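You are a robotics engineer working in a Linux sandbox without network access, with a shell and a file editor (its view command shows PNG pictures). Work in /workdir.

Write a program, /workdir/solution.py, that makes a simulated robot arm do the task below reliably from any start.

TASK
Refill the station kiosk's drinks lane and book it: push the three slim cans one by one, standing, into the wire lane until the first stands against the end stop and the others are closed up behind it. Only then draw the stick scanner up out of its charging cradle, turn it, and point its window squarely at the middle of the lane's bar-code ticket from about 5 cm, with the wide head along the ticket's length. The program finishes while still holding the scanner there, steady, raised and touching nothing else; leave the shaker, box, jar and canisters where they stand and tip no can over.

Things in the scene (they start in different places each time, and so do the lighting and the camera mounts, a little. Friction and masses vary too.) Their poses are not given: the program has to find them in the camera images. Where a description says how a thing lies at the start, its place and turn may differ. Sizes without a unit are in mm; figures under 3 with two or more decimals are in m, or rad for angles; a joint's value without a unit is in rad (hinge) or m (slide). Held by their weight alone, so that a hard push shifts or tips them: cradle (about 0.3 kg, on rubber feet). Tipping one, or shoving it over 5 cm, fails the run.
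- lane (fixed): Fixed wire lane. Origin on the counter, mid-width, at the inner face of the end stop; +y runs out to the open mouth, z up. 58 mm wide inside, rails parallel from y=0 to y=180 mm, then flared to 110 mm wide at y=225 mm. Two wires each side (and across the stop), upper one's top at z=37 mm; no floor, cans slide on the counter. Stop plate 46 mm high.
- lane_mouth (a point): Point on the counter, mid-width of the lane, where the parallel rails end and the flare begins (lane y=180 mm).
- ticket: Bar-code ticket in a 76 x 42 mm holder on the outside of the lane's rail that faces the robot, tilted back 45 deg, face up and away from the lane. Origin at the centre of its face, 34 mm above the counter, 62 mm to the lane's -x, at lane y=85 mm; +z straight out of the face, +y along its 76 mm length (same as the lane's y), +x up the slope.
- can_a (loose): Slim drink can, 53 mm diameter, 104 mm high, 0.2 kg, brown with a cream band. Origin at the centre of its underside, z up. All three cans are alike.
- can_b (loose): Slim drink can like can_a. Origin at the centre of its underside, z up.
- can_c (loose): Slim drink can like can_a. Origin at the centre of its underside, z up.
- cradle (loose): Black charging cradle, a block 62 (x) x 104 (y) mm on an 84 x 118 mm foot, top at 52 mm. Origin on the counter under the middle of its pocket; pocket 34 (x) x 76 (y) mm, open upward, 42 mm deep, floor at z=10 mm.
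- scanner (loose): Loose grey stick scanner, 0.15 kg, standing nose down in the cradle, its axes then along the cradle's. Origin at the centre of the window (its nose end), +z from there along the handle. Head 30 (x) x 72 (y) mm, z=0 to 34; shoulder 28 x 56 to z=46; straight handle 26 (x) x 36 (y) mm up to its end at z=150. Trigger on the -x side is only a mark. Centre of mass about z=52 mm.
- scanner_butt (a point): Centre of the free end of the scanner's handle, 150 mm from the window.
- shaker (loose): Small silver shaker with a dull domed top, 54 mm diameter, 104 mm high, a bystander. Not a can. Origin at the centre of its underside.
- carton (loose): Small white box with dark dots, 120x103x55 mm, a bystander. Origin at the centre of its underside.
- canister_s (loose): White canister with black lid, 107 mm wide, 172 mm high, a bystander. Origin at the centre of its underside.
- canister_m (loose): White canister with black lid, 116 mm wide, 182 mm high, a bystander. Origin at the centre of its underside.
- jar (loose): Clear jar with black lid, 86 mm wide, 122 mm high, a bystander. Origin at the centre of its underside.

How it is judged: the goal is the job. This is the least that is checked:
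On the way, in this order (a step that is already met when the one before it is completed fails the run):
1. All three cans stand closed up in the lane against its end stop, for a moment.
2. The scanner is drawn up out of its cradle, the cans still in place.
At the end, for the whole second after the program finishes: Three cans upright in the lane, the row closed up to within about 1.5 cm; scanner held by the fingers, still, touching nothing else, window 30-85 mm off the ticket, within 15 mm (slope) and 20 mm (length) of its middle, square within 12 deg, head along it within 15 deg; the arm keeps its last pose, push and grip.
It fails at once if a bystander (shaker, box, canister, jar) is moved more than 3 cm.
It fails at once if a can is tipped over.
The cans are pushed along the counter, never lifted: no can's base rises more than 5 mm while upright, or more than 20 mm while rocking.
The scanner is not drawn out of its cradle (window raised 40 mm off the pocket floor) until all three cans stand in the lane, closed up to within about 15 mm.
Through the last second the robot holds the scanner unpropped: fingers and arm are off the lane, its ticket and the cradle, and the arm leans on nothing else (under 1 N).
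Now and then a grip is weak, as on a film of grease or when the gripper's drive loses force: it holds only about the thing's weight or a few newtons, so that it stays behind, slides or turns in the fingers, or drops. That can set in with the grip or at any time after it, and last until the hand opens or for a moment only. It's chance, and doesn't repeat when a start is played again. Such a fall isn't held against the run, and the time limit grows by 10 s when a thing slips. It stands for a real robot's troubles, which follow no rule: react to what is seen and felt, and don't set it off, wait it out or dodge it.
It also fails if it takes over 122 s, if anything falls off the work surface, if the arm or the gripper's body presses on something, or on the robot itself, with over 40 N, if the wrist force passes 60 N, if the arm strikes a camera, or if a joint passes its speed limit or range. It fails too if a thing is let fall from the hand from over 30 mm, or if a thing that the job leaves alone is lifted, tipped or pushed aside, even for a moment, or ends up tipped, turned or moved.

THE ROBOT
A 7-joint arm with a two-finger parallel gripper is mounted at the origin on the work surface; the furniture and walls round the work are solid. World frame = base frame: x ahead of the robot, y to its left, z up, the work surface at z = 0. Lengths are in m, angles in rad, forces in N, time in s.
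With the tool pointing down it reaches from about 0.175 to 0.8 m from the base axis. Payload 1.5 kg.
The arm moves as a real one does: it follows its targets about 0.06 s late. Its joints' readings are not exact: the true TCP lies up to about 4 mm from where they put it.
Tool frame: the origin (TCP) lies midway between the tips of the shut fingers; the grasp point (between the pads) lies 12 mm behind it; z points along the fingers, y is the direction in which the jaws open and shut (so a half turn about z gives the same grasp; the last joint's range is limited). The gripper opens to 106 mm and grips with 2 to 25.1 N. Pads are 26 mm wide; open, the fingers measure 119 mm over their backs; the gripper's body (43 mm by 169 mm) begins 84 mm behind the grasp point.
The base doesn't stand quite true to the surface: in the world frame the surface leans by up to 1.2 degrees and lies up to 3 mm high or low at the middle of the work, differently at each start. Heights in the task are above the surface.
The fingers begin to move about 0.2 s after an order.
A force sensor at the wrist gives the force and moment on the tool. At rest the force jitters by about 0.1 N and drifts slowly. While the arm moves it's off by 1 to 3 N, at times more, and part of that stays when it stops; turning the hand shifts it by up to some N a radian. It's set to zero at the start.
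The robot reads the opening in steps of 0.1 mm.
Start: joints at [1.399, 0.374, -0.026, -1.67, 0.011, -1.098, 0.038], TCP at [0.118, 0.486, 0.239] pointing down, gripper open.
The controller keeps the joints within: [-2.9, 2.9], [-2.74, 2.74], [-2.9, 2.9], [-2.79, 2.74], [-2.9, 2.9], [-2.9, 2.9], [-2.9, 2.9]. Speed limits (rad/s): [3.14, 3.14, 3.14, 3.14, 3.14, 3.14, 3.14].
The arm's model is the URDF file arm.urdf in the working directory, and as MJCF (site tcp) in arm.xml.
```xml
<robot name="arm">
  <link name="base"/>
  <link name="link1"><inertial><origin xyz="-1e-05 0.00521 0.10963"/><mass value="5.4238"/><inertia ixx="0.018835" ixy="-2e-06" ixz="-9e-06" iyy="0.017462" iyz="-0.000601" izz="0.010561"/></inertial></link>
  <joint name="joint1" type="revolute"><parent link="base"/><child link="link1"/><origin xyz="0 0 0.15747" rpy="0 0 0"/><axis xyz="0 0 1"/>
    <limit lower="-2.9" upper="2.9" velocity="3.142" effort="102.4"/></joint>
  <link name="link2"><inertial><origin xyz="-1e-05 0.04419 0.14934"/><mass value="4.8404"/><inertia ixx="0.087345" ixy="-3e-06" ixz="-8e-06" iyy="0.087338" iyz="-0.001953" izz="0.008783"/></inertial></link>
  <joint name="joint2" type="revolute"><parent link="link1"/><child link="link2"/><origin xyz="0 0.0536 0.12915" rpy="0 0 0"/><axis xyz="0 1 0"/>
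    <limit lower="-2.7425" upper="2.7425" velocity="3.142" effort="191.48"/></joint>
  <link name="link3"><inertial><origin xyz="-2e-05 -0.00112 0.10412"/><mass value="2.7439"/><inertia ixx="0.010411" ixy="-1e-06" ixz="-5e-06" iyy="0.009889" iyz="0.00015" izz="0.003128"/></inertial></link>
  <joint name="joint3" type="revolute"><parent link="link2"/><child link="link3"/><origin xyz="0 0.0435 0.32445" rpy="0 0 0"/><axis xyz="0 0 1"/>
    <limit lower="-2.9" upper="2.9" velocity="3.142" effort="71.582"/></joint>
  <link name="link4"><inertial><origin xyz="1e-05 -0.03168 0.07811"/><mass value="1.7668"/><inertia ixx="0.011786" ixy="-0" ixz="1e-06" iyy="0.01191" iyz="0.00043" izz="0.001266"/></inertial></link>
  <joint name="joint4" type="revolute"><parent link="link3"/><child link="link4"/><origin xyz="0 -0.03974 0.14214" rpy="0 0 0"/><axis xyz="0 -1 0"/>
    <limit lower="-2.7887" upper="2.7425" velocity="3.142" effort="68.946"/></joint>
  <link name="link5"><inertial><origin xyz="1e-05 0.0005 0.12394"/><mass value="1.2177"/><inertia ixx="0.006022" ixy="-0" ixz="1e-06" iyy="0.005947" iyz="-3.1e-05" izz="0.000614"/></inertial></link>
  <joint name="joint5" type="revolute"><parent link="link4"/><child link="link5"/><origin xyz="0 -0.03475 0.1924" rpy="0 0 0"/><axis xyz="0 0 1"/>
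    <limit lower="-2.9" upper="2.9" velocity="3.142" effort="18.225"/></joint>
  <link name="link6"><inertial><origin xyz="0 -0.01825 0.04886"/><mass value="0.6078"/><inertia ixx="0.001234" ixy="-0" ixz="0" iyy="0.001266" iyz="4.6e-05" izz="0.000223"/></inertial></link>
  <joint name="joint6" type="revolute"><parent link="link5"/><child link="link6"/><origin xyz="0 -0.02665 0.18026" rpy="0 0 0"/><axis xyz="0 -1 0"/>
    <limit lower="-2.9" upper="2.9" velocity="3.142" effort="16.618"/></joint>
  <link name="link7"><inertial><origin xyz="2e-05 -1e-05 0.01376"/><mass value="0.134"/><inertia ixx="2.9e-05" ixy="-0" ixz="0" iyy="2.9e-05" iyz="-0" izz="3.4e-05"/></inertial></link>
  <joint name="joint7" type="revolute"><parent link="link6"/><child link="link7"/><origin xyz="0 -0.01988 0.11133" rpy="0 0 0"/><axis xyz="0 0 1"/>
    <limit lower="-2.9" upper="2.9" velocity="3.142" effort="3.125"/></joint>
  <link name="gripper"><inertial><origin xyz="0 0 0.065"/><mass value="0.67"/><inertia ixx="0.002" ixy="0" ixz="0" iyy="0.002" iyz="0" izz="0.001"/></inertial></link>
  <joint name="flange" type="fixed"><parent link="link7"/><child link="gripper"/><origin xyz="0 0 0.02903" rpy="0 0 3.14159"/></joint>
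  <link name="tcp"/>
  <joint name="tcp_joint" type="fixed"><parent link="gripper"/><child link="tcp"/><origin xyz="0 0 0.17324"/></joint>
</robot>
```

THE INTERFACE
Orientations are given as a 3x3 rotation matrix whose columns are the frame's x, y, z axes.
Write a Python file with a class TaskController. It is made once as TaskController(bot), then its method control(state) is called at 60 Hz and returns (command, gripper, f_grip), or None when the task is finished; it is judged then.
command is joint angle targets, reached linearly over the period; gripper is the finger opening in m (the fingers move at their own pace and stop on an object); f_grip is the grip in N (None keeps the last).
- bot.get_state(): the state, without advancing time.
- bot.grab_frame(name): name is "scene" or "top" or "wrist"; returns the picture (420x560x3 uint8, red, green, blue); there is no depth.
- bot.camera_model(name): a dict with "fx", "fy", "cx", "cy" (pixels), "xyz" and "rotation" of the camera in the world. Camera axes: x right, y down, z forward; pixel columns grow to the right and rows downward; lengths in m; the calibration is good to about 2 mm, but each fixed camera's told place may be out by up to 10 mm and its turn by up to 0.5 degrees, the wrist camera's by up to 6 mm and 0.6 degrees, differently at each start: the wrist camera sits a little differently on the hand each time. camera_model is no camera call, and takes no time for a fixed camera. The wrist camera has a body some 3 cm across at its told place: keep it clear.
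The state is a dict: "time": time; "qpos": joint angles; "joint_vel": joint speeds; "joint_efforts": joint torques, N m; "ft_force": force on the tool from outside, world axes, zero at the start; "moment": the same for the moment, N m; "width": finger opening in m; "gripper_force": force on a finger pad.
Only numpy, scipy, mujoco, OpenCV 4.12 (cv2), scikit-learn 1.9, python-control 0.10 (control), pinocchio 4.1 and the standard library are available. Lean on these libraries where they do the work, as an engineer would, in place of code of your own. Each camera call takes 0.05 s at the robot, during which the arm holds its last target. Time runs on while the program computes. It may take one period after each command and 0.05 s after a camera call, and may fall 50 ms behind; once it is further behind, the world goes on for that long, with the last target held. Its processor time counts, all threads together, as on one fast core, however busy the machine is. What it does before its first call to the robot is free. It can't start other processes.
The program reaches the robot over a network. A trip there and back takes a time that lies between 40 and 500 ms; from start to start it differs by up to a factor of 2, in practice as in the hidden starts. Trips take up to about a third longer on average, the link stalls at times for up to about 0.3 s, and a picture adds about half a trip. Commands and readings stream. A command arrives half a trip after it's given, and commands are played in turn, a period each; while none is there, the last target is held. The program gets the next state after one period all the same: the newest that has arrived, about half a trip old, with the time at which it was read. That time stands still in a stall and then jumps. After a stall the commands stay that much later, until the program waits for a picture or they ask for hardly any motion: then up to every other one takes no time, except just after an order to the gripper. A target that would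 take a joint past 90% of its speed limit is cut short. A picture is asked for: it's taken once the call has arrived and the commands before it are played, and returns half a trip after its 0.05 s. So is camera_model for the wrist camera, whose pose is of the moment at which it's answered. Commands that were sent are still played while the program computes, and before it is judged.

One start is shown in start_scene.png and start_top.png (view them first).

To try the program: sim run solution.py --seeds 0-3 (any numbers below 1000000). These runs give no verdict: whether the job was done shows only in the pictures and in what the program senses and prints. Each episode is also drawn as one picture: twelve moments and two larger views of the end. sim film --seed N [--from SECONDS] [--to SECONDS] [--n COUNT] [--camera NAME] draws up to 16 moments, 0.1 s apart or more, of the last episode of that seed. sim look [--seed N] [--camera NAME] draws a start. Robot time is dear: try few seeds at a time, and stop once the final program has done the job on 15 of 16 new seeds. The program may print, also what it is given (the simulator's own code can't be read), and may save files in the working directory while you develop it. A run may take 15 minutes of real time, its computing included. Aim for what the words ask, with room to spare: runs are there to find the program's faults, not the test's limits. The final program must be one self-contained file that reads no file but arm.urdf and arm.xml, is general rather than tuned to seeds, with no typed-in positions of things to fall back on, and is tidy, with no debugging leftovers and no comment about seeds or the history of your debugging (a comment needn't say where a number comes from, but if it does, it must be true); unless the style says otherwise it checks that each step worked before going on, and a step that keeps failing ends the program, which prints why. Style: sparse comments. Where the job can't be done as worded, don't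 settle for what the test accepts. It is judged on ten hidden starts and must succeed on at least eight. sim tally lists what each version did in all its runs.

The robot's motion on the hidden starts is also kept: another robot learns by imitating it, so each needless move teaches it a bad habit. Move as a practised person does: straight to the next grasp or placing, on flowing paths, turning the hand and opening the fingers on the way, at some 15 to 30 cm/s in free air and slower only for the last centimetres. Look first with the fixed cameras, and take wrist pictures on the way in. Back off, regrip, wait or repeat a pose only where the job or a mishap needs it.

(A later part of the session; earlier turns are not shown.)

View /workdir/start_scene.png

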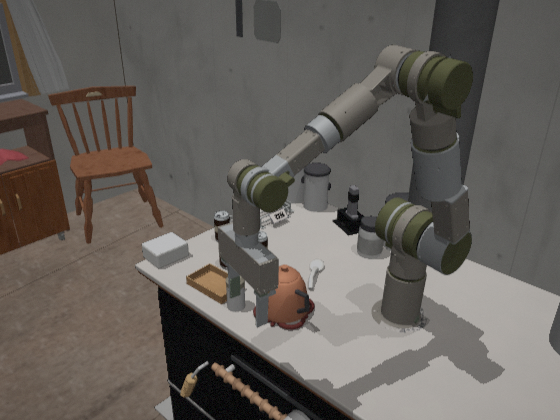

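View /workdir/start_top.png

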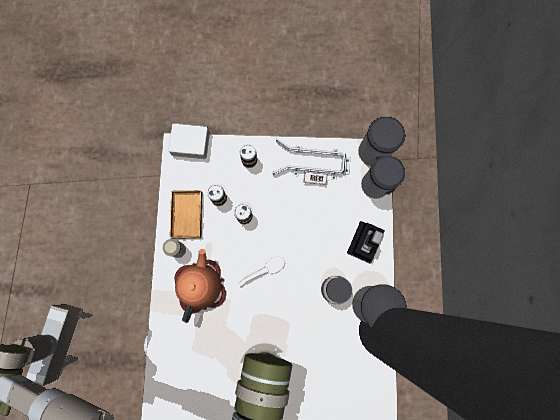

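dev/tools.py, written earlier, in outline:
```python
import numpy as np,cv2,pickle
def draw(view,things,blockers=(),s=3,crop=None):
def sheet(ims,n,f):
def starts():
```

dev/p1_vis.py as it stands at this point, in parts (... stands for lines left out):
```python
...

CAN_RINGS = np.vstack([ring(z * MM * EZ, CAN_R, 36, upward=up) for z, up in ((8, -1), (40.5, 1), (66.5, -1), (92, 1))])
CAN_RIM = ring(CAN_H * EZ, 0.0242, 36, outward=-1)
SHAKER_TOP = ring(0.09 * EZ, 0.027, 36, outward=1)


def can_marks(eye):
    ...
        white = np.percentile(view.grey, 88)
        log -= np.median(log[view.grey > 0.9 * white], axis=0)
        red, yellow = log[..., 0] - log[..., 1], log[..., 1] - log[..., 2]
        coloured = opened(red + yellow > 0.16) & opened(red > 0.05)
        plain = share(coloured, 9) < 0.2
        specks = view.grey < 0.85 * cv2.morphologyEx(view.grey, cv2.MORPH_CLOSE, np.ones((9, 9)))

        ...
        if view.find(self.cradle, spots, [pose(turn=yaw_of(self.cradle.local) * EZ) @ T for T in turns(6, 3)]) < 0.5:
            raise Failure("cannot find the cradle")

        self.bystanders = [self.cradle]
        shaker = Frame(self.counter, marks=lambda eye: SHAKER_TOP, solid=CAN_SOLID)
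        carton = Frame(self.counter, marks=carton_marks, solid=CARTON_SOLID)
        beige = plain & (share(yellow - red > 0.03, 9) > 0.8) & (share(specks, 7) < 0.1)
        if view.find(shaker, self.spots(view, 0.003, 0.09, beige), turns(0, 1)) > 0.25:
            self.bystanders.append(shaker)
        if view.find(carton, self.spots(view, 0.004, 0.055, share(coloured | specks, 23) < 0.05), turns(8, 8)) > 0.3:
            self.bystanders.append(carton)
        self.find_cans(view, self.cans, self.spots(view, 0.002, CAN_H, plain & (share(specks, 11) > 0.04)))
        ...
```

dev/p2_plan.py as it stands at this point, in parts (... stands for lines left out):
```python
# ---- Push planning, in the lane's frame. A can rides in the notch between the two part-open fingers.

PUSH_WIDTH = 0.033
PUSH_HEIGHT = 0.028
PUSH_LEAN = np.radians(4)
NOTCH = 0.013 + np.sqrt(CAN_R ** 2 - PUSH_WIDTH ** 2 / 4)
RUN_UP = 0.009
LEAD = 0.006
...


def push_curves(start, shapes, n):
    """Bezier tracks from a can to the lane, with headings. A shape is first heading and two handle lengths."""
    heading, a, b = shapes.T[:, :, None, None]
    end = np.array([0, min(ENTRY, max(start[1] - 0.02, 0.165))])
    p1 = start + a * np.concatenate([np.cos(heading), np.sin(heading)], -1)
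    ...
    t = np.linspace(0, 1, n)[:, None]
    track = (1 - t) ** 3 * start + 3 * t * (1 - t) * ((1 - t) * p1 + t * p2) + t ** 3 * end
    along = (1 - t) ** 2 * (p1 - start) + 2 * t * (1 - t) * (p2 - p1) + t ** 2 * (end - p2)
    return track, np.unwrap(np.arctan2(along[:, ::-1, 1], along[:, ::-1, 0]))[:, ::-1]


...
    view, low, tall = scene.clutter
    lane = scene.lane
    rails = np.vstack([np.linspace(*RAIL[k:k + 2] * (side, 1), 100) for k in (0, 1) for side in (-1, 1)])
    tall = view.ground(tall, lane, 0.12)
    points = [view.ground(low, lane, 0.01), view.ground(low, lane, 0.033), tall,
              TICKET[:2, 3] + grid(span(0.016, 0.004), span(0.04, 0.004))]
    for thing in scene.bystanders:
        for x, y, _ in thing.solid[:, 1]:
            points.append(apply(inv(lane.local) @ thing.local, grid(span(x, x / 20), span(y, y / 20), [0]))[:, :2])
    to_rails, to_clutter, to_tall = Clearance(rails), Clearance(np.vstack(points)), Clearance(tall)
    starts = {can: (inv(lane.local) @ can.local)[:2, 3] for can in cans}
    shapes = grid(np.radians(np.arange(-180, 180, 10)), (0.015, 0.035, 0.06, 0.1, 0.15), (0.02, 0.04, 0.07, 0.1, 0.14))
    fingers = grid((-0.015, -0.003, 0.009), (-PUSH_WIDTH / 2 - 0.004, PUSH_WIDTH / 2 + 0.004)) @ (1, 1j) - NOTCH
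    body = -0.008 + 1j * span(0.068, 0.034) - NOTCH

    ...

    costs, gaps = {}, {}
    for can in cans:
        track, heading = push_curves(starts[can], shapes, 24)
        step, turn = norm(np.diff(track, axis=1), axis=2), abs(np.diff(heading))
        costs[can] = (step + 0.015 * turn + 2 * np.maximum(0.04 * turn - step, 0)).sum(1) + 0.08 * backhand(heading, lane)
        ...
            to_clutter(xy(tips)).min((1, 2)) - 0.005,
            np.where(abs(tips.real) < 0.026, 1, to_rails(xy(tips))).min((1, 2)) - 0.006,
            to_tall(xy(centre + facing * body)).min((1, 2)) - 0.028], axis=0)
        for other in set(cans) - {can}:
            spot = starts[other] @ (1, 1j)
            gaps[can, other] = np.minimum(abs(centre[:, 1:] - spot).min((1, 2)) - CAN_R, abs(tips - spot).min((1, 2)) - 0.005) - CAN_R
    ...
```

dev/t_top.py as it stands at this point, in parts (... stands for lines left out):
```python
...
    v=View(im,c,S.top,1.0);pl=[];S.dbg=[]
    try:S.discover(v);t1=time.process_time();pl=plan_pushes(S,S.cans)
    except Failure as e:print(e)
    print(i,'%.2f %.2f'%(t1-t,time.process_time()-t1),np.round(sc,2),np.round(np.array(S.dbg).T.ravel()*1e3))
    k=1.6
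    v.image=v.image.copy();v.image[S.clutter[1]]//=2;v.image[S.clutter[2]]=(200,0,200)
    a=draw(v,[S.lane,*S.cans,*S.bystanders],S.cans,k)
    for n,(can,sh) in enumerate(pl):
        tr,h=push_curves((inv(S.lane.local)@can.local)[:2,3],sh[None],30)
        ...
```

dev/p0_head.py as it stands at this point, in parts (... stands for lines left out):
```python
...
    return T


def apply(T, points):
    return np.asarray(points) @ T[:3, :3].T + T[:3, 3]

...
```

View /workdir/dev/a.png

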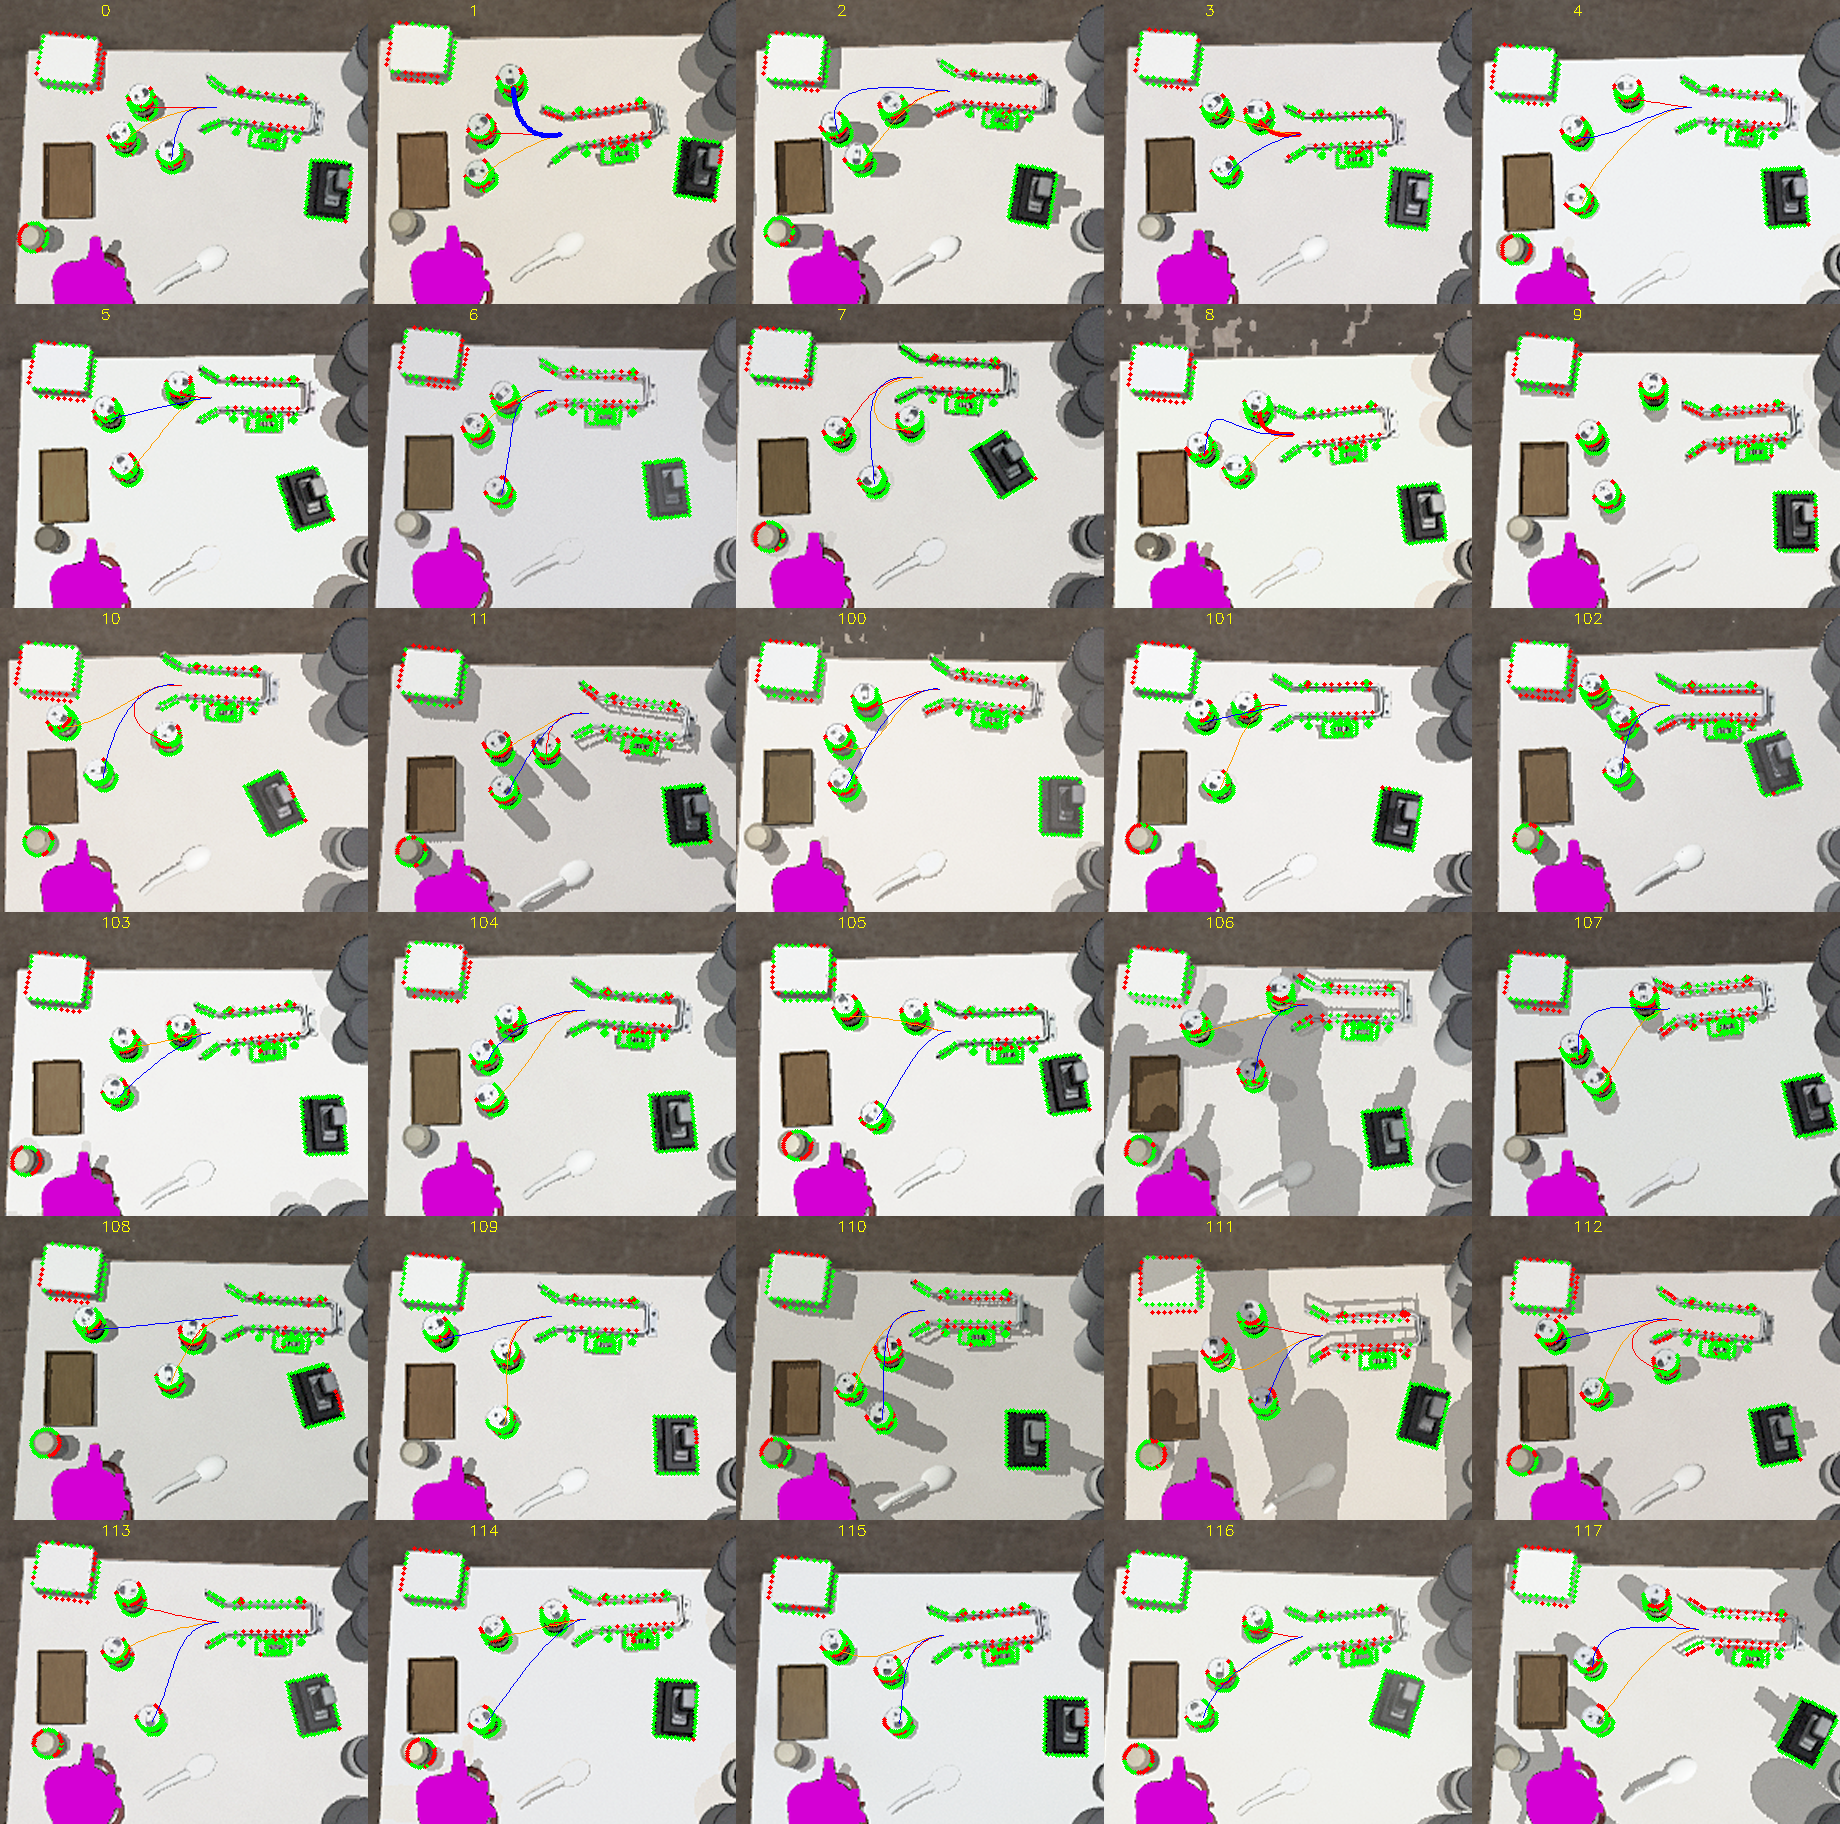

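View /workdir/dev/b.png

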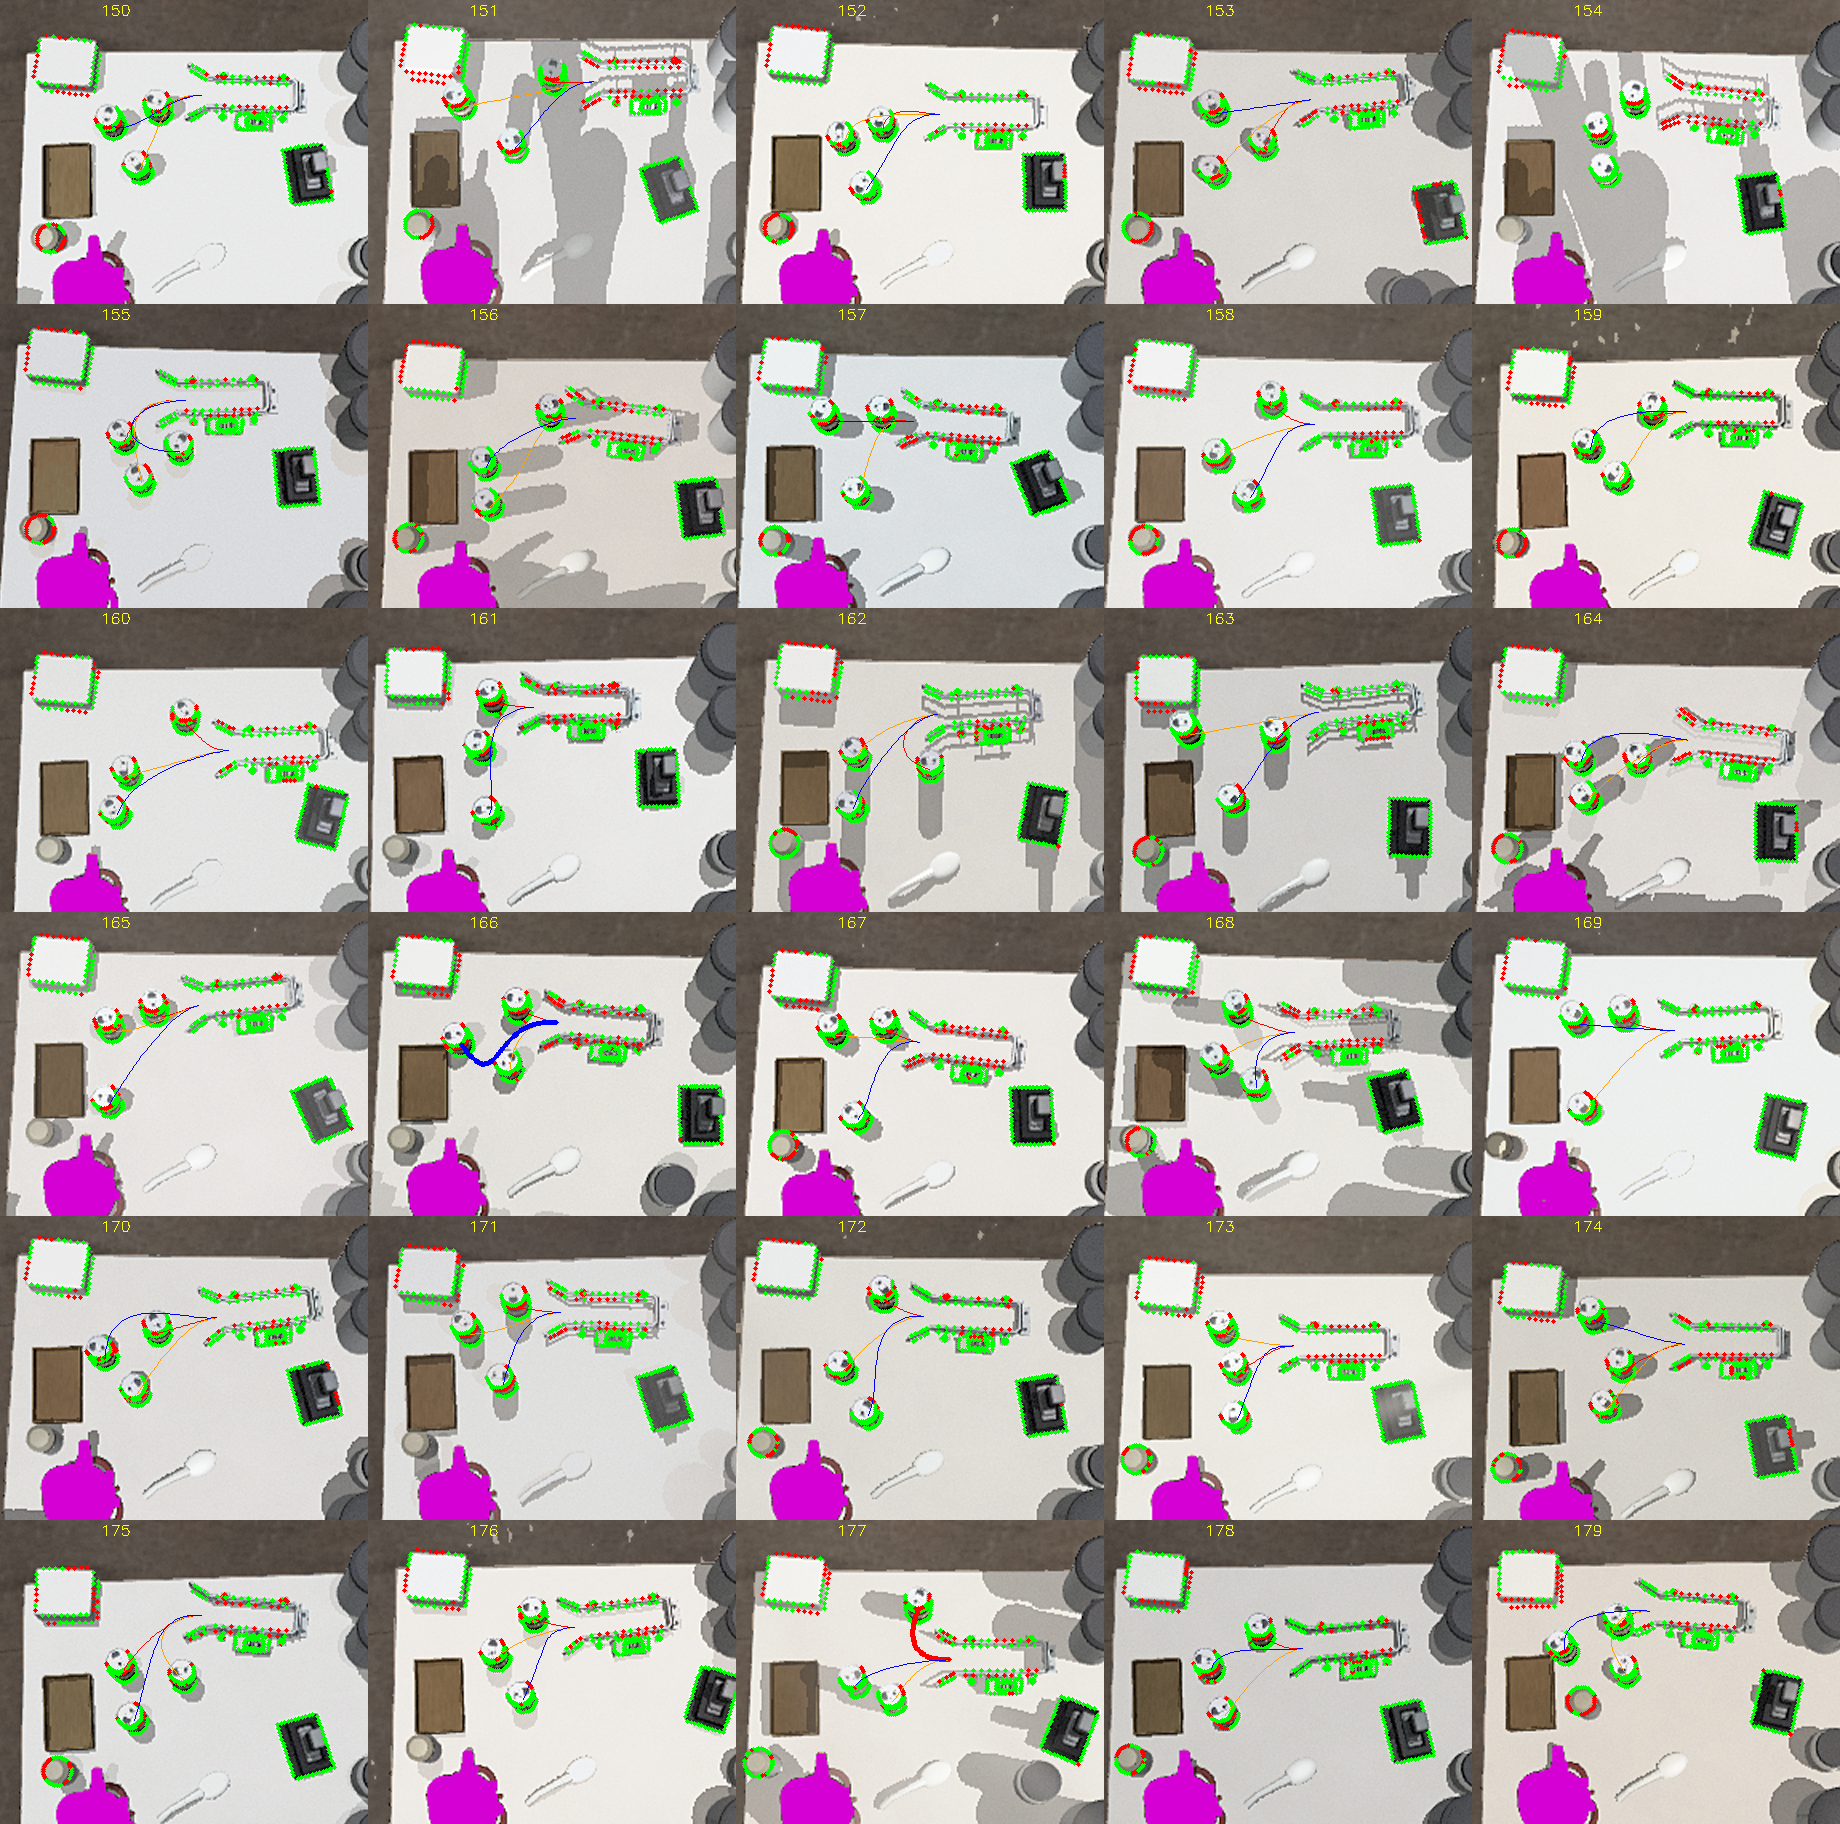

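```bash
cd /workdir; python - <<'E'
s=open('dev/p1_vis.py').read()
a=s.index("        self.bystanders = [self.cradle]");b=s.index("        if view.find(carton")
s=s[:a]+'''        shaker = Frame(self.counter, solid=CAN_SOLID)
        radius = norm(grid(span(11, 1), span(11, 1)), axis=1).reshape(23, 23)
        beige = np.clip(yellow - 1.5 * np.maximum(red, 0), 0, 0.1) * ~coloured
        beige = cv2.filter2D(beige, -1, 1.6 * (radius < 8) - 0.6 * (radius < 11))
        shaker.local = pose((*view.ground(beige == beige.max(), self.counter, 0.095)[0], 0))
        self.bystanders = [self.cradle, shaker]
        carton = Frame(self.counter, marks=carton_marks, solid=CARTON_SOLID)
'''+s[b:]
s=s.replace("SHAKER_TOP = ring(0.09 * EZ, 0.027, 36, outward=1)\n","")
s=s.replace("        coloured = opened(red + yellow > 0.16) & opened(red > 0.05)\n",
"        labels, _ = ndimage.label(opened((red + yellow > 0.16) & (red > np.maximum(0.05, 0.4 * yellow))))\n        coloured = (labels > 0) & (np.bincount(labels.ravel())[labels] > 400)\n")
open('dev/p1_vis.py','w').write(s)
s=open('dev/p2_plan.py').read()
s=s.replace("PUSH_HEIGHT = 0.028\n","PUSH_HEIGHT = 0.028\nRAISED_HEIGHT = 0.045\n")
s=s.replace('''with headings. A shape is first heading and two handle lengths."""
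    heading, a, b = shapes.T[:, :, None, None]''','''with the hand's headings and heights along them."""
    heading, a, b, first_height = shapes.T[:, :, None, None]''')
s=s.replace("    return track, np.unwrap(np.arctan2(along[:, ::-1, 1], along[:, ::-1, 0]))[:, ::-1]",
"    height = PUSH_HEIGHT + (first_height - PUSH_HEIGHT) * np.interp(t, (0.4, 0.9), (1, 0))\n    return track, np.unwrap(np.arctan2(along[:, ::-1, 1], along[:, ::-1, 0]))[:, ::-1], height[..., 0]")
a=s.index("    tall = view.ground");b=s.index("    for thing in scene.by")
s=s[:a]+'''    low = np.vstack([view.ground(low, lane, height) for height in (0.01, 0.033)])
    tall = view.ground(tall, lane, 0.12)
    points = [tall, TICKET[:2, 3] + grid(span(0.016, 0.004), span(0.04, 0.004))]
'''+s[b:]
s=s.replace("to_rails, to_clutter, to_tall = Clearance(rails), Clearance(np.vstack(points)), Clearance(tall)","to_rails, to_things, to_low, to_tall = map(Clearance, (rails, np.vstack(points), low, tall))")
s=s.replace("0.1, 0.15), (0.02, 0.04, 0.07, 0.1, 0.14))","0.1, 0.15),\n                  (0.02, 0.04, 0.07, 0.1, 0.14), (PUSH_HEIGHT, RAISED_HEIGHT))")
s=s.replace("track, heading = push_curves(starts","track, heading, height = push_curves(starts")
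a=s.index("        guided = ");b=s.index("        for other in set")
s=s[:a]+'''        raised = np.c_[height[:, 0], height][..., None] > RAISED_HEIGHT - MM
        costs[can] += 0.15 * raised[:, 0, 0]
        room = np.min([to_things(track), to_low(track), to_rails(track) - 0.003], axis=0)
        harmless = (room >= room[:, :1] - MM) | (abs(track[..., 0]) < 0.01) & (track[..., 1] < 0.25)
        gaps[can, can] = np.min([
            np.where(harmless, 1, room).min(1) - CAN_R,
            to_things(xy(tips)).min((1, 2)) - 0.005,
            np.where(raised, 1, to_low(xy(tips))).min((1, 2)) - 0.005,
            np.where(abs(tips.real) < 0.026, 1, to_rails(xy(tips))).min((1, 2)) - 0.006,
            np.where(raised, 1, to_tall(xy(centre + facing * body))).min((1, 2)) - 0.028], axis=0)
'''+s[b:]
open('dev/p2_plan.py','w').write(s)
s=open('dev/t_top.py').read()
s=s.replace("tr,h=push","tr,h,_=push").replace("*S.bystanders],S.cans,k)","S.cradle,*S.bystanders[2:]],S.cans,k);cv2.circle(a,tuple((v.project(apply(S.bystanders[1].world,[0,0,.095]))*k).astype(int)),13,(255,255,0),2)").replace("ravel()*1e3))","ravel()*1e3),[int(p[1][3]>.03) for p in pl],S.bystanders[1].world[:2,3])")
open('dev/t_top.py','w').write(s)
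E
cat > dev/p3_arm.py <<'E'
# ---- Motion. A place of the hand is x, y, z, yaw and a tilt about the world's x and y.

FREE_SPEED = 0.28
ACCELERATION = 0.8
JOINT_SPEED = 1.8


def hand_pose(place):
    return pose(place[:3], (place[4], place[5], 0)) @ pose(turn=place[3] * EZ) @ DOWN


def hand_place(T, near_yaw=None):
    axis = np.cross(-EZ, T[:3, 2])
    tilt = unit(axis) * np.arctan2(norm(axis), -T[2, 2])
    centre = np.arctan2(T[1, 3], T[0, 3]) if near_yaw is None else near_yaw
    yaw = centre + (yaw_of(pose(turn=-tilt) @ T) - centre + np.pi) % (2 * np.pi) - np.pi
    return np.r_[T[:3, 3], yaw, tilt[:2]]


def rounded(start, waypoints):
    """Closely spaced places and speeds through waypoints of (place, speed up to it, corner radius)."""
    def length(d):
        return np.hypot(norm(d[:3]), 0.1 * norm(d[3:])) + 1e-9

    def fractions(d):
        return np.linspace(0, 1, int(length(d) / 0.003) + 2)[1:, None]

    corners = [start] + [w[0] for w in waypoints]
    places, speeds = [start], [0.0]
    for i, (corner, speed, radius) in enumerate(waypoints):
        near = corner
        if radius:
            near, far = (corner + d * min(0.5, radius / length(d)) for d in (corners[i] - corner, corners[i + 2] - corner))
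        places += list(places[-1] + fractions(near - places[-1]) * (near - places[-1]))
        speeds += [speed] * (len(places) - len(speeds))
        if radius:
            t = fractions(2 * (far - near))
            places += list((1 - t) ** 2 * near + 2 * t * (1 - t) * corner + t ** 2 * far)
            speeds += [min(speed, waypoints[i + 1][1])] * len(t)
    return np.array(places), np.array(speeds)


class Arm:
    def __init__(self):
        self.model = mujoco.MjModel.from_xml_path("arm.xml")
        self.data = mujoco.MjData(self.model)

    def forward(self, q):
        self.data.qpos[:] = q
        mujoco.mj_kinematics(self.model, self.data)
        return rigid(self.data.site_xpos[0], self.data.site_xmat[0].reshape(3, 3))

    def solve(self, T, q, relax):
        """Joints for a pose close to that of q; the spare freedom eases the elbow upright."""
        J = np.zeros((6, 7))
        for ease in (relax, 0):
            now = self.forward(q)
            mujoco.mj_comPos(self.model, self.data)
            mujoco.mj_jacSite(self.model, self.data, J[:3], J[3:], 0)
            error = np.concatenate([T[:3, 3] - now[:3, 3], pin.log3(T[:3, :3] @ now[:3, :3].T)])
            bias = -ease * q * (0, 0, 1, 0, 0, 0, 0)
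            q = q + bias + J.T @ np.linalg.solve(J @ J.T + 1e-6 * np.eye(6), error - J @ bias)
        return q

    def trajectory(self, q, places, speeds):
        """One joint target per period along the places, from rest to rest."""
        joints = [q]
        steps = np.diff(places[:, :3], axis=0)
        for place, step in zip(places[1:], steps):
            joints.append(self.solve(hand_pose(place), joints[-1], 5 * norm(step)))
        joints = np.array(joints)
        low, high = self.model.jnt_range.T
        if (joints < low + 0.02).any() or (joints > high - 0.02).any():
            raise Failure("the move is out of the arm's range")
        ds = np.maximum(norm(steps, axis=1), abs(np.diff(joints, axis=0)).max(1) * speeds[1:] / JOINT_SPEED) + 1e-7
        v = np.r_[np.minimum(speeds[:-1], speeds[1:]), 0]
        for i in range(len(ds)):
            v[i + 1] = min(v[i + 1], np.sqrt(v[i] ** 2 + 2 * ACCELERATION * ds[i]))
        for i in reversed(range(len(ds))):
            v[i] = min(v[i], np.sqrt(v[i + 1] ** 2 + 2 * ACCELERATION * ds[i]))
        times = np.r_[0, np.cumsum(2 * ds / np.maximum(v[:-1] + v[1:], np.minimum(2 * speeds[1:], 0.03)))]
        ticks = np.arange(-5 * DT, times[-1] + 6 * DT, DT)
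        window = np.hanning(13)
        targets = np.stack([np.interp(ticks, times, column) for column in joints.T], 1)
        return ndimage.convolve1d(targets, window / window.sum(), axis=0, mode="nearest")


E
sed -i 's/^def apply(T, points):/def rigid(p, R):\n    T = np.eye(4)\n    T[:3, :3], T[:3, 3] = R, p\n    return T\n\n\ndef apply(T, points):/' dev/p0_head.py
cat dev/p0_head.py dev/p1_vis.py dev/p2_plan.py dev/p3_arm.py > dev/vis.py; export OPENBLAS_NUM_THREADS=1; python dev/t_top.py > dev/o1 &
cat > dev/t_ik.py <<'E'
from tools import *
from vis import *
import time
A=Arm();q0=np.array([1.399, 0.374, -0.026, -1.67, 0.011, -1.098, 0.038])
for lx,ly,la in [(.555,-.17,-8),(.555,-.17,8),(.555,-.27,8),(.555,-.27,-8),(.62,-.22,0),(.69,-.17,-8)]:
  for s in (1,-1):
    g=np.array([.43,-.25,.112,0,0,0]);q=A.trajectory(q0,*rounded(hand_place(A.forward(q0)),[(np.array([.6,0,.2,0,0,0]),.28,0),(g,.28,0)]))[-1]
    T=pose((lx,ly,0),np.radians(la)*EZ)@TICKET@pose((0,0,.152),s*np.pi/2*EZ)@DOWN
    t=time.process_time();tr=A.trajectory(q,*rounded(g,[(g+[0,0,.13,0,0,0],.2,.04),(hand_place(T@pose((0,0,-.05))),.25,.03),(hand_place(T),.1,0)]))
    print(lx,ly,la,s,tr[-1],'min q4 %.2f'%tr[:,3].min(),len(tr)/60,abs(np.diff(tr,axis=0)).max()*60,A.data.xpos[[4,6]].ravel(),time.process_time()-t)
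E
python dev/t_ik.py; wait; cut -c1-200 dev/o1
```

```text
0 0.37 0.27 [0.54 0.9  0.91 0.59 0.76 0.71 0.65 0.33] [158. 235. 199.  22.  15.  17.] [0, 0, 0] [-0.099 -0.034]
1 0.45 0.21 [0.5  0.88 0.93 0.63 0.74 0.66 0.62 0.55] [164. 200. 271.  16.  15.  17.] [0, 0, 0] [-0.038  0.802]
2 0.48 0.26 [0.44 0.84 0.92 0.7  0.72 0.69 0.66 0.44] [142. 271. 413.  18.  16.  20.] [0, 0, 1] [-0.094 -0.029]
3 0.53 0.33 [0.48 0.86 0.89 0.69 0.72 0.71 0.7  0.55] [193. 183. 191.  15.  15.  17.] [0, 0, 0] [-0.15   0.386]
4 0.49 0.20 [0.45 0.87 0.94 0.7  0.67 0.67 0.62 0.47] [135. 336. 262.  30.  17.  19.] [0, 0, 0] [-0.028  0.788]
5 0.51 0.28 [0.5  0.88 0.92 0.72 0.76 0.7  0.7  0.39] [ 71. 266. 227.  30.  16.  21.] [0, 0, 0] [-0.099 -0.029]
6 0.44 0.27 [0.36 0.88 0.89 0.67 0.64 0.62 0.61 0.51] [169. 210. 307.  11.  19.  14.] [0, 0, 0] [-0.175  0.397]
7 0.57 0.31 [0.62 0.94 0.94 0.71 0.73 0.7  0.68 0.48] [226. 333. 310.  16.  11.  16.] [0, 0, 0] [-0.103  0.754]
8 0.47 0.29 [0.48 0.92 0.94 0.7  0.73 0.69 0.68 0.49] [194. 157. 342.  15.  15.  38.] [0, 0, 1] [-0.103 -0.044]
9 0.53 0.25 [0.36 0.85 0.94 0.67 0.69 0.68 0.66 0.53] [233. 263. 252.  15.  17.  18.] [0, 0, 0] [0.012 0.789]
10 0.58 0.31 [0.47 0.79 0.87 0.59 0.7  0.69 0.68 0.4 ] [286. 265. 298.  18.  17.  17.] [0, 0, 0] [-0.105 -0.031]
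11 0.51 0.25 [0.36 0.93 0.94 0.59 0.73 0.66 0.62 0.47] [177. 218. 279.  16.  18.  17.] [0, 0, 0] [-0.103  0.746]
100 0.53 0.28 [0.36 0.87 0.9  0.62 0.66 0.64 0.62 0.5 ] [170. 361. 275.  17.  12.  17.] [0, 0, 0] [-0.067  0.726]
101 0.48 0.21 [0.54 0.81 0.91 0.68 0.8  0.74 0.7  0.5 ] [111. 263. 179.  16.  20.  23.] [0, 0, 0] [0.03  0.785]
102 0.33 0.19 [0.38 0.88 0.89 0.53 0.68 0.65 0.61 0.36] [119. 195. 233.  18.  15.  16.] [0, 0, 0] [-0.014  0.771]
103 0.39 0.25 [0.49 0.89 0.94 0.69 0.71 0.66 0.66 0.44] [ 65. 184. 252.  28.  29.  17.] [0, 0, 0] [-0.065  0.745]
104 0.48 0.25 [0.52 0.91 0.92 0.68 0.74 0.73 0.68 0.45] [167. 433. 267.  15.   7.  15.] [0, 0, 0] [-0.014  0.807]
105 0.51 0.27 [0.51 0.91 0.93 0.73 0.7  0.67 0.62 0.51] [ 87. 228. 422.  18.  15.  17.] [0, 0, 1] [-0.018  0.756]
106 0.53 0.27 [0.4  0.87 0.89 0.54 0.65 0.64 0.45 0.31] [ 59. 248. 241.  35.  15.  16.] [0, 0, 0] [-0.09   0.079]
107 0.44 0.23 [0.3  0.88 0.94 0.67 0.71 0.69 0.66 0.5 ] [ 57. 374. 247.  24.  24.  16.] [0, 1, 0] [-0.004  0.778]
108 0.36 0.36 [0.58 0.93 0.95 0.69 0.77 0.76 0.75 0.42] [137. 238. 314.  16.  18.  19.] [0, 0, 0] [0.025 0.818]
109 0.51 0.29 [0.55 0.82 0.9  0.74 0.77 0.76 0.72 0.45] [175. 321. 241.  15.  18.  20.] [0, 0, 0] [-0.091  0.758]
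110 0.65 0.25 [0.36 0.88 0.92 0.67 0.71 0.69 0.62 0.42] [184. 268. 319.  15.  16.  14.] [0, 0, 0] [-0.062  0.781]
111 0.54 0.34 [0.36 0.91 0.93 0.35 0.67 0.58 0.53 0.26] [153. 286. 227.  24.  13.  16.] [0, 0, 0] [-0.127  0.738]
112 0.58 0.29 [0.52 0.88 0.9  0.62 0.7  0.66 0.66 0.36] [349. 266. 250.   9.  16.  17.] [0, 0, 0] [0.005 0.789]
113 0.47 0.34 [0.49 0.8  0.91 0.7  0.68 0.65 0.62 0.51] [194. 248. 296.  21.  15.  16.] [0, 0, 0] [-0.109 -0.023]
114 0.55 0.34 [0.44 0.9  0.91 0.73 0.68 0.68 0.65 0.5 ] [ 69. 193. 481.  30.  26.  17.] [0, 0, 1] [-0.089  0.755]
115 0.57 0.25 [0.48 0.84 0.93 0.72 0.67 0.65 0.55 0.39] [154. 260. 254.  16.  13.  19.] [0, 0, 0] [-0.172 -0.029]
116 0.44 0.22 [0.42 0.87 0.88 0.73 0.73 0.71 0.65 0.44] [101. 203. 309.  20.  15.  14.] [0, 0, 0] [-0.102  0.075]
117 0.61 0.27 [0.3  0.87 0.91 0.61 0.65 0.55 0.54 0.39] [112. 465. 300.  17.  16.  15.] [0, 1, 0] [-0.114 -0.014]
118 0.50 0.25 [0.51 0.86 0.93 0.69 0.74 0.73 0.72 0.47] [158. 346. 235.  10.  22.  17.] [0, 1, 0] [-0.079  0.756]
119 0.48 0.26 [0.51 0.91 0.93 0.69 0.7  0.67 0.67 0.47] [ 83. 213. 521.  20.  13.  17.] [0, 0, 1] [-0.048  0.698]
120 0.54 0.33 [0.54 0.9  0.91 0.73 0.69 0.67 0.65 0.55] [ 99. 253. 310.  32.  16.  18.] [0, 0, 0] [-0.025  0.766]
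121 0.49 0.24 [0.47 0.78 0.88 0.53 0.69 0.66 0.63 0.35] [110. 224. 294.  17.  21.  17.] [0, 0, 0] [0.028 0.762]
122 0.46 0.25 [0.5  0.86 0.88 0.64 0.67 0.67 0.64 0.38] [ 84. 197. 266.  27.  35.  17.] [0, 0, 0] [-0.102  0.738]
123 0.52 0.23 [0.37 0.87 0.93 0.6  0.75 0.72 0.61 0.37] [141. 213. 227.  16.  27.  16.] [0, 0, 0] [0.003 0.793]
124 0.51 0.35 [0.53 0.9  0.92 0.72 0.72 0.72 0.69 0.46] [116. 196. 218.  17.  24.  17.] [0, 0, 0] [-0.015  0.786]
125 0.61 0.22 [0.44 0.76 0.91 0.72 0.66 0.64 0.63 0.42] [181. 227. 545.  15.  18.  17.] [0, 0, 1] [-0.111 -0.024]
126 0.45 0.22 [0.53 0.93 0.95 0.7  0.71 0.71 0.67 0.38] [195. 122. 165.  16.  16.  28.] [0, 0, 0] [-0.113 -0.058]
127 0.39 0.24 [0.4  0.88 0.92 0.68 0.69 0.69 0.67 0.39] [111. 189. 240.  21.  17.  15.] [0, 0, 0] [-0.114 -0.037]
128 0.51 0.26 [0.48 0.87 0.91 0.63 0.73 0.71 0.68 0.51] [127. 322. 244.  19.  14.  17.] [0, 0, 0] [-0.111 -0.054]
129 0.47 0.30 [0.38 0.94 0.94 0.69 0.74 0.71 0.69 0.46] [ 95. 230. 224.  17.  17.  15.] [0, 0, 0] [-0.095  0.069]
130 0.60 0.25 [0.54 0.91 0.94 0.69 0.75 0.74 0.7  0.44] [116. 204. 212.  17.  15.  20.] [0, 0, 0] [-0.102  0.723]
131 0.50 0.23 [0.33 0.88 0.91 0.69 0.7  0.69 0.62 0.45] [230. 265. 298.  16.  13.  18.] [0, 0, 0] [0.024 0.787]
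132 0.63 0.29 [0.38 0.87 0.9  0.59 0.74 0.69 0.65 0.31] [124. 156. 283.  11.  25.  13.] [0, 0, 0] [-0.116 -0.029]
133 0.59 0.24 [0.39 0.88 0.93 0.63 0.67 0.67 0.63 0.52] [ 86. 205. 247.  29.  19.  17.] [0, 0, 0] [-0.089 -0.064]
134 0.54 0.36 [0.45 0.78 0.86 0.64 0.75 0.75 0.71 0.45] [148. 489. 285.  21.  16.  21.] [0, 1, 0] [-0.105  0.058]
135 0.57 0.31 [0.42 0.9  0.91 0.59 0.75 0.65 0.62 0.39] [128. 287. 183.  21.  15.  16.] [0, 0, 0] [-0.106 -0.032]
136 0.54 0.32 [0.49 0.88 0.9  0.72 0.66 0.62 0.61 0.52] [123. 190. 280.  16.  18.  22.] [0, 0, 0] [-0.16   0.416]
137 0.52 0.33 [0.53 0.94 0.94 0.7  0.76 0.72 0.71 0.49] [124. 285. 221.  15.  15.  18.] [0, 0, 0] [-0.099  0.737]
138 0.38 0.16 [0.48 0.82 0.87 0.66 0.61 0.6  0.59 0.46] [ 51. 229. 304.  24.  17.  19.] [0, 0, 0] [0.064 0.77 ]
139 0.30 0.27 [0.43 0.85 0.91 0.62 0.78 0.67 0.64 0.47] [ 77. 206. 317.  31.  18.  15.] [0, 0, 0] [-0.006  0.798]
140 0.52 0.28 [0.38 0.84 0.91 0.67 0.75 0.71 0.71 0.31] [151. 279. 423.  28.  16.  24.] [0, 0, 1] [-0.12  -0.033]
141 0.58 0.25 [0.31 0.81 0.85 0.6  0.76 0.71 0.69 0.37] [106. 232. 465.  21.  15.  16.] [0, 0, 1] [-0.092  0.064]
142 0.47 0.34 [0.38 0.82 0.9  0.71 0.72 0.7  0.68 0.5 ] [416. 164. 203.  17.  24.  19.] [1, 0, 0] [-0.099  0.072]
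143 0.45 0.26 [0.35 0.89 0.89 0.6  0.71 0.71 0.71 0.4 ] [112. 254. 275.  20.  15.  17.] [0, 0, 0] [-0.002  0.772]
144 0.45 0.30 [0.45 0.84 0.9  0.66 0.62 0.62 0.59 0.49] [213. 259. 365.  14.  15.  17.] [0, 0, 0] [-0.074 -0.052]
145 0.39 0.29 [0.46 0.9  0.92 0.72 0.71 0.69 0.67 0.48] [ 54. 336. 425.  49.  16.  18.] [0, 0, 1] [-0.087  0.068]
146 0.54 0.23 [0.28 0.8  0.85 0.54 0.67 0.66 0.65 0.57] [ 59. 188. 186.  34.  15.  16.] [0, 0, 0] [-0.015  0.741]
147 0.58 0.37 [0.51 0.87 0.94 0.72 0.78 0.76 0.73 0.45] [132. 221. 294.  14.  17.  13.] [0, 0, 0] [-0.105 -0.056]
148 0.49 0.27 [0.34 0.84 0.92 0.65 0.73 0.71 0.68 0.45] [219. 255. 257.  17.  16.  19.] [0, 0, 0] [0.017 0.793]
149 0.48 0.26 [0.49 0.9  0.92 0.75 0.74 0.72 0.69 0.43] [128. 240. 197.  17.  19.  15.] [0, 0, 0] [-0.119 -0.014]
150 0.46 0.32 [0.49 0.84 0.93 0.7  0.72 0.71 0.7  0.49] [117. 245. 227.  18.  17.  15.] [0, 0, 0] [-0.09   0.051]
151 0.42 0.27 [0.32 0.89 0.9  0.36 0.58 0.57 0.56 0.3 ] [ 87. 288. 246.  33.  19.  17.] [0, 0, 0] [-0.094 -0.042]
152 0.46 0.25 [0.41 0.86 0.91 0.74 0.73 0.69 0.67 0.51] [172. 285. 253.  15.  11.  19.] [0, 0, 0] [-0.126 -0.031]
153 0.49 0.22 [0.42 0.88 0.9  0.62 0.71 0.7  0.66 0.53] [169. 277. 204.  15.  17.  25.] [0, 0, 0] [-0.091  0.764]
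154 0.51 0.26 [0.32 0.87 0.88 0.38 0.72 0.68 0.61 0.31] [ 90. 184. 246.  21.  17.  17.] [0, 0, 0] [-0.118 -0.033]
155 0.28 0.36 [0.45 0.91 0.94 0.75 0.74 0.72 0.69 0.59] [159. 253. 459.  17.  16.   7.] [0, 0, 0] [-0.146 -0.021]
156 0.38 0.32 [0.38 0.93 0.94 0.59 0.66 0.63 0.57 0.32] [ 57. 385. 327.  45.  17.  11.] [0, 1, 0] [-0.083  0.736]
157 0.33 0.16 [0.47 0.93 0.94 0.68 0.7  0.69 0.68 0.35] [ 67. 242. 184.  26.  16.  27.] [0, 0, 0] [-0.138  0.38 ]
158 0.47 0.28 [0.5  0.87 0.88 0.65 0.69 0.63 0.59 0.45] [111. 229. 239.  17.  17.  17.] [0, 0, 0] [-0.122 -0.004]
159 0.48 0.18 [0.51 0.89 0.91 0.69 0.75 0.74 0.72 0.48] [ 76. 237. 274.  27.  15.  15.] [0, 0, 0] [0.005 0.776]
160 0.37 0.21 [0.39 0.87 0.88 0.67 0.68 0.66 0.65 0.49] [181. 225. 304.  10.  17.  15.] [0, 0, 0] [-0.067  0.726]
161 0.49 0.35 [0.39 0.84 0.91 0.69 0.71 0.71 0.69 0.53] [ 88. 170. 315.  27.  16.  17.] [0, 0, 0] [-0.115  0.732]
162 0.66 0.37 [0.42 0.82 0.91 0.52 0.72 0.63 0.62 0.43] [238. 221. 437.  14.  17.   7.] [0, 0, 0] [0.001 0.777]
163 0.47 0.31 [0.29 0.92 0.94 0.66 0.76 0.76 0.74 0.39] [124. 282. 288.  17.  26.  18.] [0, 0, 0] [-0.102  0.738]
164 0.49 0.33 [0.31 0.85 0.88 0.61 0.77 0.74 0.71 0.37] [133. 287. 283.  17.  14.  15.] [0, 0, 0] [-0.105  0.073]
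165 0.50 0.32 [0.46 0.87 0.9  0.57 0.71 0.64 0.61 0.38] [115. 457. 211.  18.  17.  20.] [0, 1, 0] [-0.038 -0.05 ]
166 0.50 0.18 [0.42 0.89 0.94 0.67 0.74 0.69 0.69 0.53] [ 91. 363. 183.  23.  23.  15.] [0, 1, 0] [-0.117 -0.038]
167 0.61 0.41 [0.39 0.84 0.94 0.68 0.72 0.67 0.67 0.39] [ 81. 180. 376.  19.  27.   7.] [0, 0, 0] [0.023 0.796]
168 0.53 0.27 [0.33 0.87 0.95 0.64 0.73 0.72 0.7  0.45] [133. 196. 191.  18.  15.  17.] [0, 0, 0] [-0.118 -0.023]
169 0.44 0.20 [0.45 0.86 0.91 0.68 0.64 0.63 0.6  0.31] [121. 207. 425.  18.  27.  16.] [0, 0, 1] [-0.125 -0.036]
170 0.28 0.19 [0.41 0.88 0.94 0.72 0.77 0.73 0.71 0.51] [130. 252. 324.  28.  17.  15.] [0, 0, 0] [-0.123 -0.037]
171 0.52 0.36 [0.28 0.88 0.9  0.62 0.66 0.63 0.62 0.47] [ 97. 210. 236.  30.  18.  17.] [0, 0, 0] [-0.099 -0.055]
172 0.45 0.21 [0.57 0.87 0.93 0.71 0.72 0.71 0.7  0.42] [102. 231. 309.  17.  15.  21.] [0, 0, 0] [-0.078  0.787]
173 0.31 0.18 [0.44 0.8  0.86 0.63 0.68 0.61 0.6  0.35] [142. 160. 235.  17.  15.  16.] [0, 0, 0] [0.023 0.775]
174 0.38 0.26 [0.49 0.75 0.77 0.65 0.69 0.67 0.63 0.4 ] [155. 238. 217.  17.  17.  13.] [0, 0, 0] [-0.087  0.049]
175 0.42 0.20 [0.46 0.9  0.93 0.69 0.72 0.7  0.63 0.5 ] [233. 250. 318.  15.  15.  18.] [0, 0, 0] [-0.024  0.775]
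176 0.36 0.23 [0.42 0.87 0.9  0.68 0.72 0.7  0.69 0.53] [ 95. 194. 223.  16.  17.  16.] [0, 0, 0] [-0.012  0.765]
177 0.47 0.23 [0.41 0.84 0.91 0.56 0.65 0.65 0.54 0.29] [270. 173. 221.  17.  18.  17.] [0, 0, 0] [-0.09  -0.063]
178 0.49 0.37 [0.59 0.88 0.93 0.74 0.72 0.68 0.68 0.44] [103. 234. 231.  17.  17.  17.] [0, 0, 0] [-0.082  0.748]
179 0.55 0.30 [0.5  0.86 0.92 0.53 0.77 0.74 0.73 0.31] [ 97. 236. 362.  14.  15.  19.] [0, 0, 1] [-0.099 -0.047]
Traceback (most recent call last):
  File "/workdir/dev/t_ik.py", line 9, in <module>
    t=time.process_time();tr=A.trajectory(q,*rounded(g,[(g+[0,0,.13,0,0,0],.2,.04),(hand_place(T@pose((0,0,-.05))),.25,.03),(hand_place(T),.1,0)]))
                             ~~~~~~~~~~~~^^^^^^^^^^^^^^^^^^^^^^^^^^^^^^^^^^^^^^^^^^^^^^^^^^^^^^^^^^^^^^^^^^^^^^^^^^^^^^^^^^^^^^^^^^^^^^^^^^^^^^^^^^
  File "/workdir/dev/vis.py", line 624, in trajectory
    raise Failure("the move is out of the arm's range")
vis.Failure: the move is out of the arm's range
```

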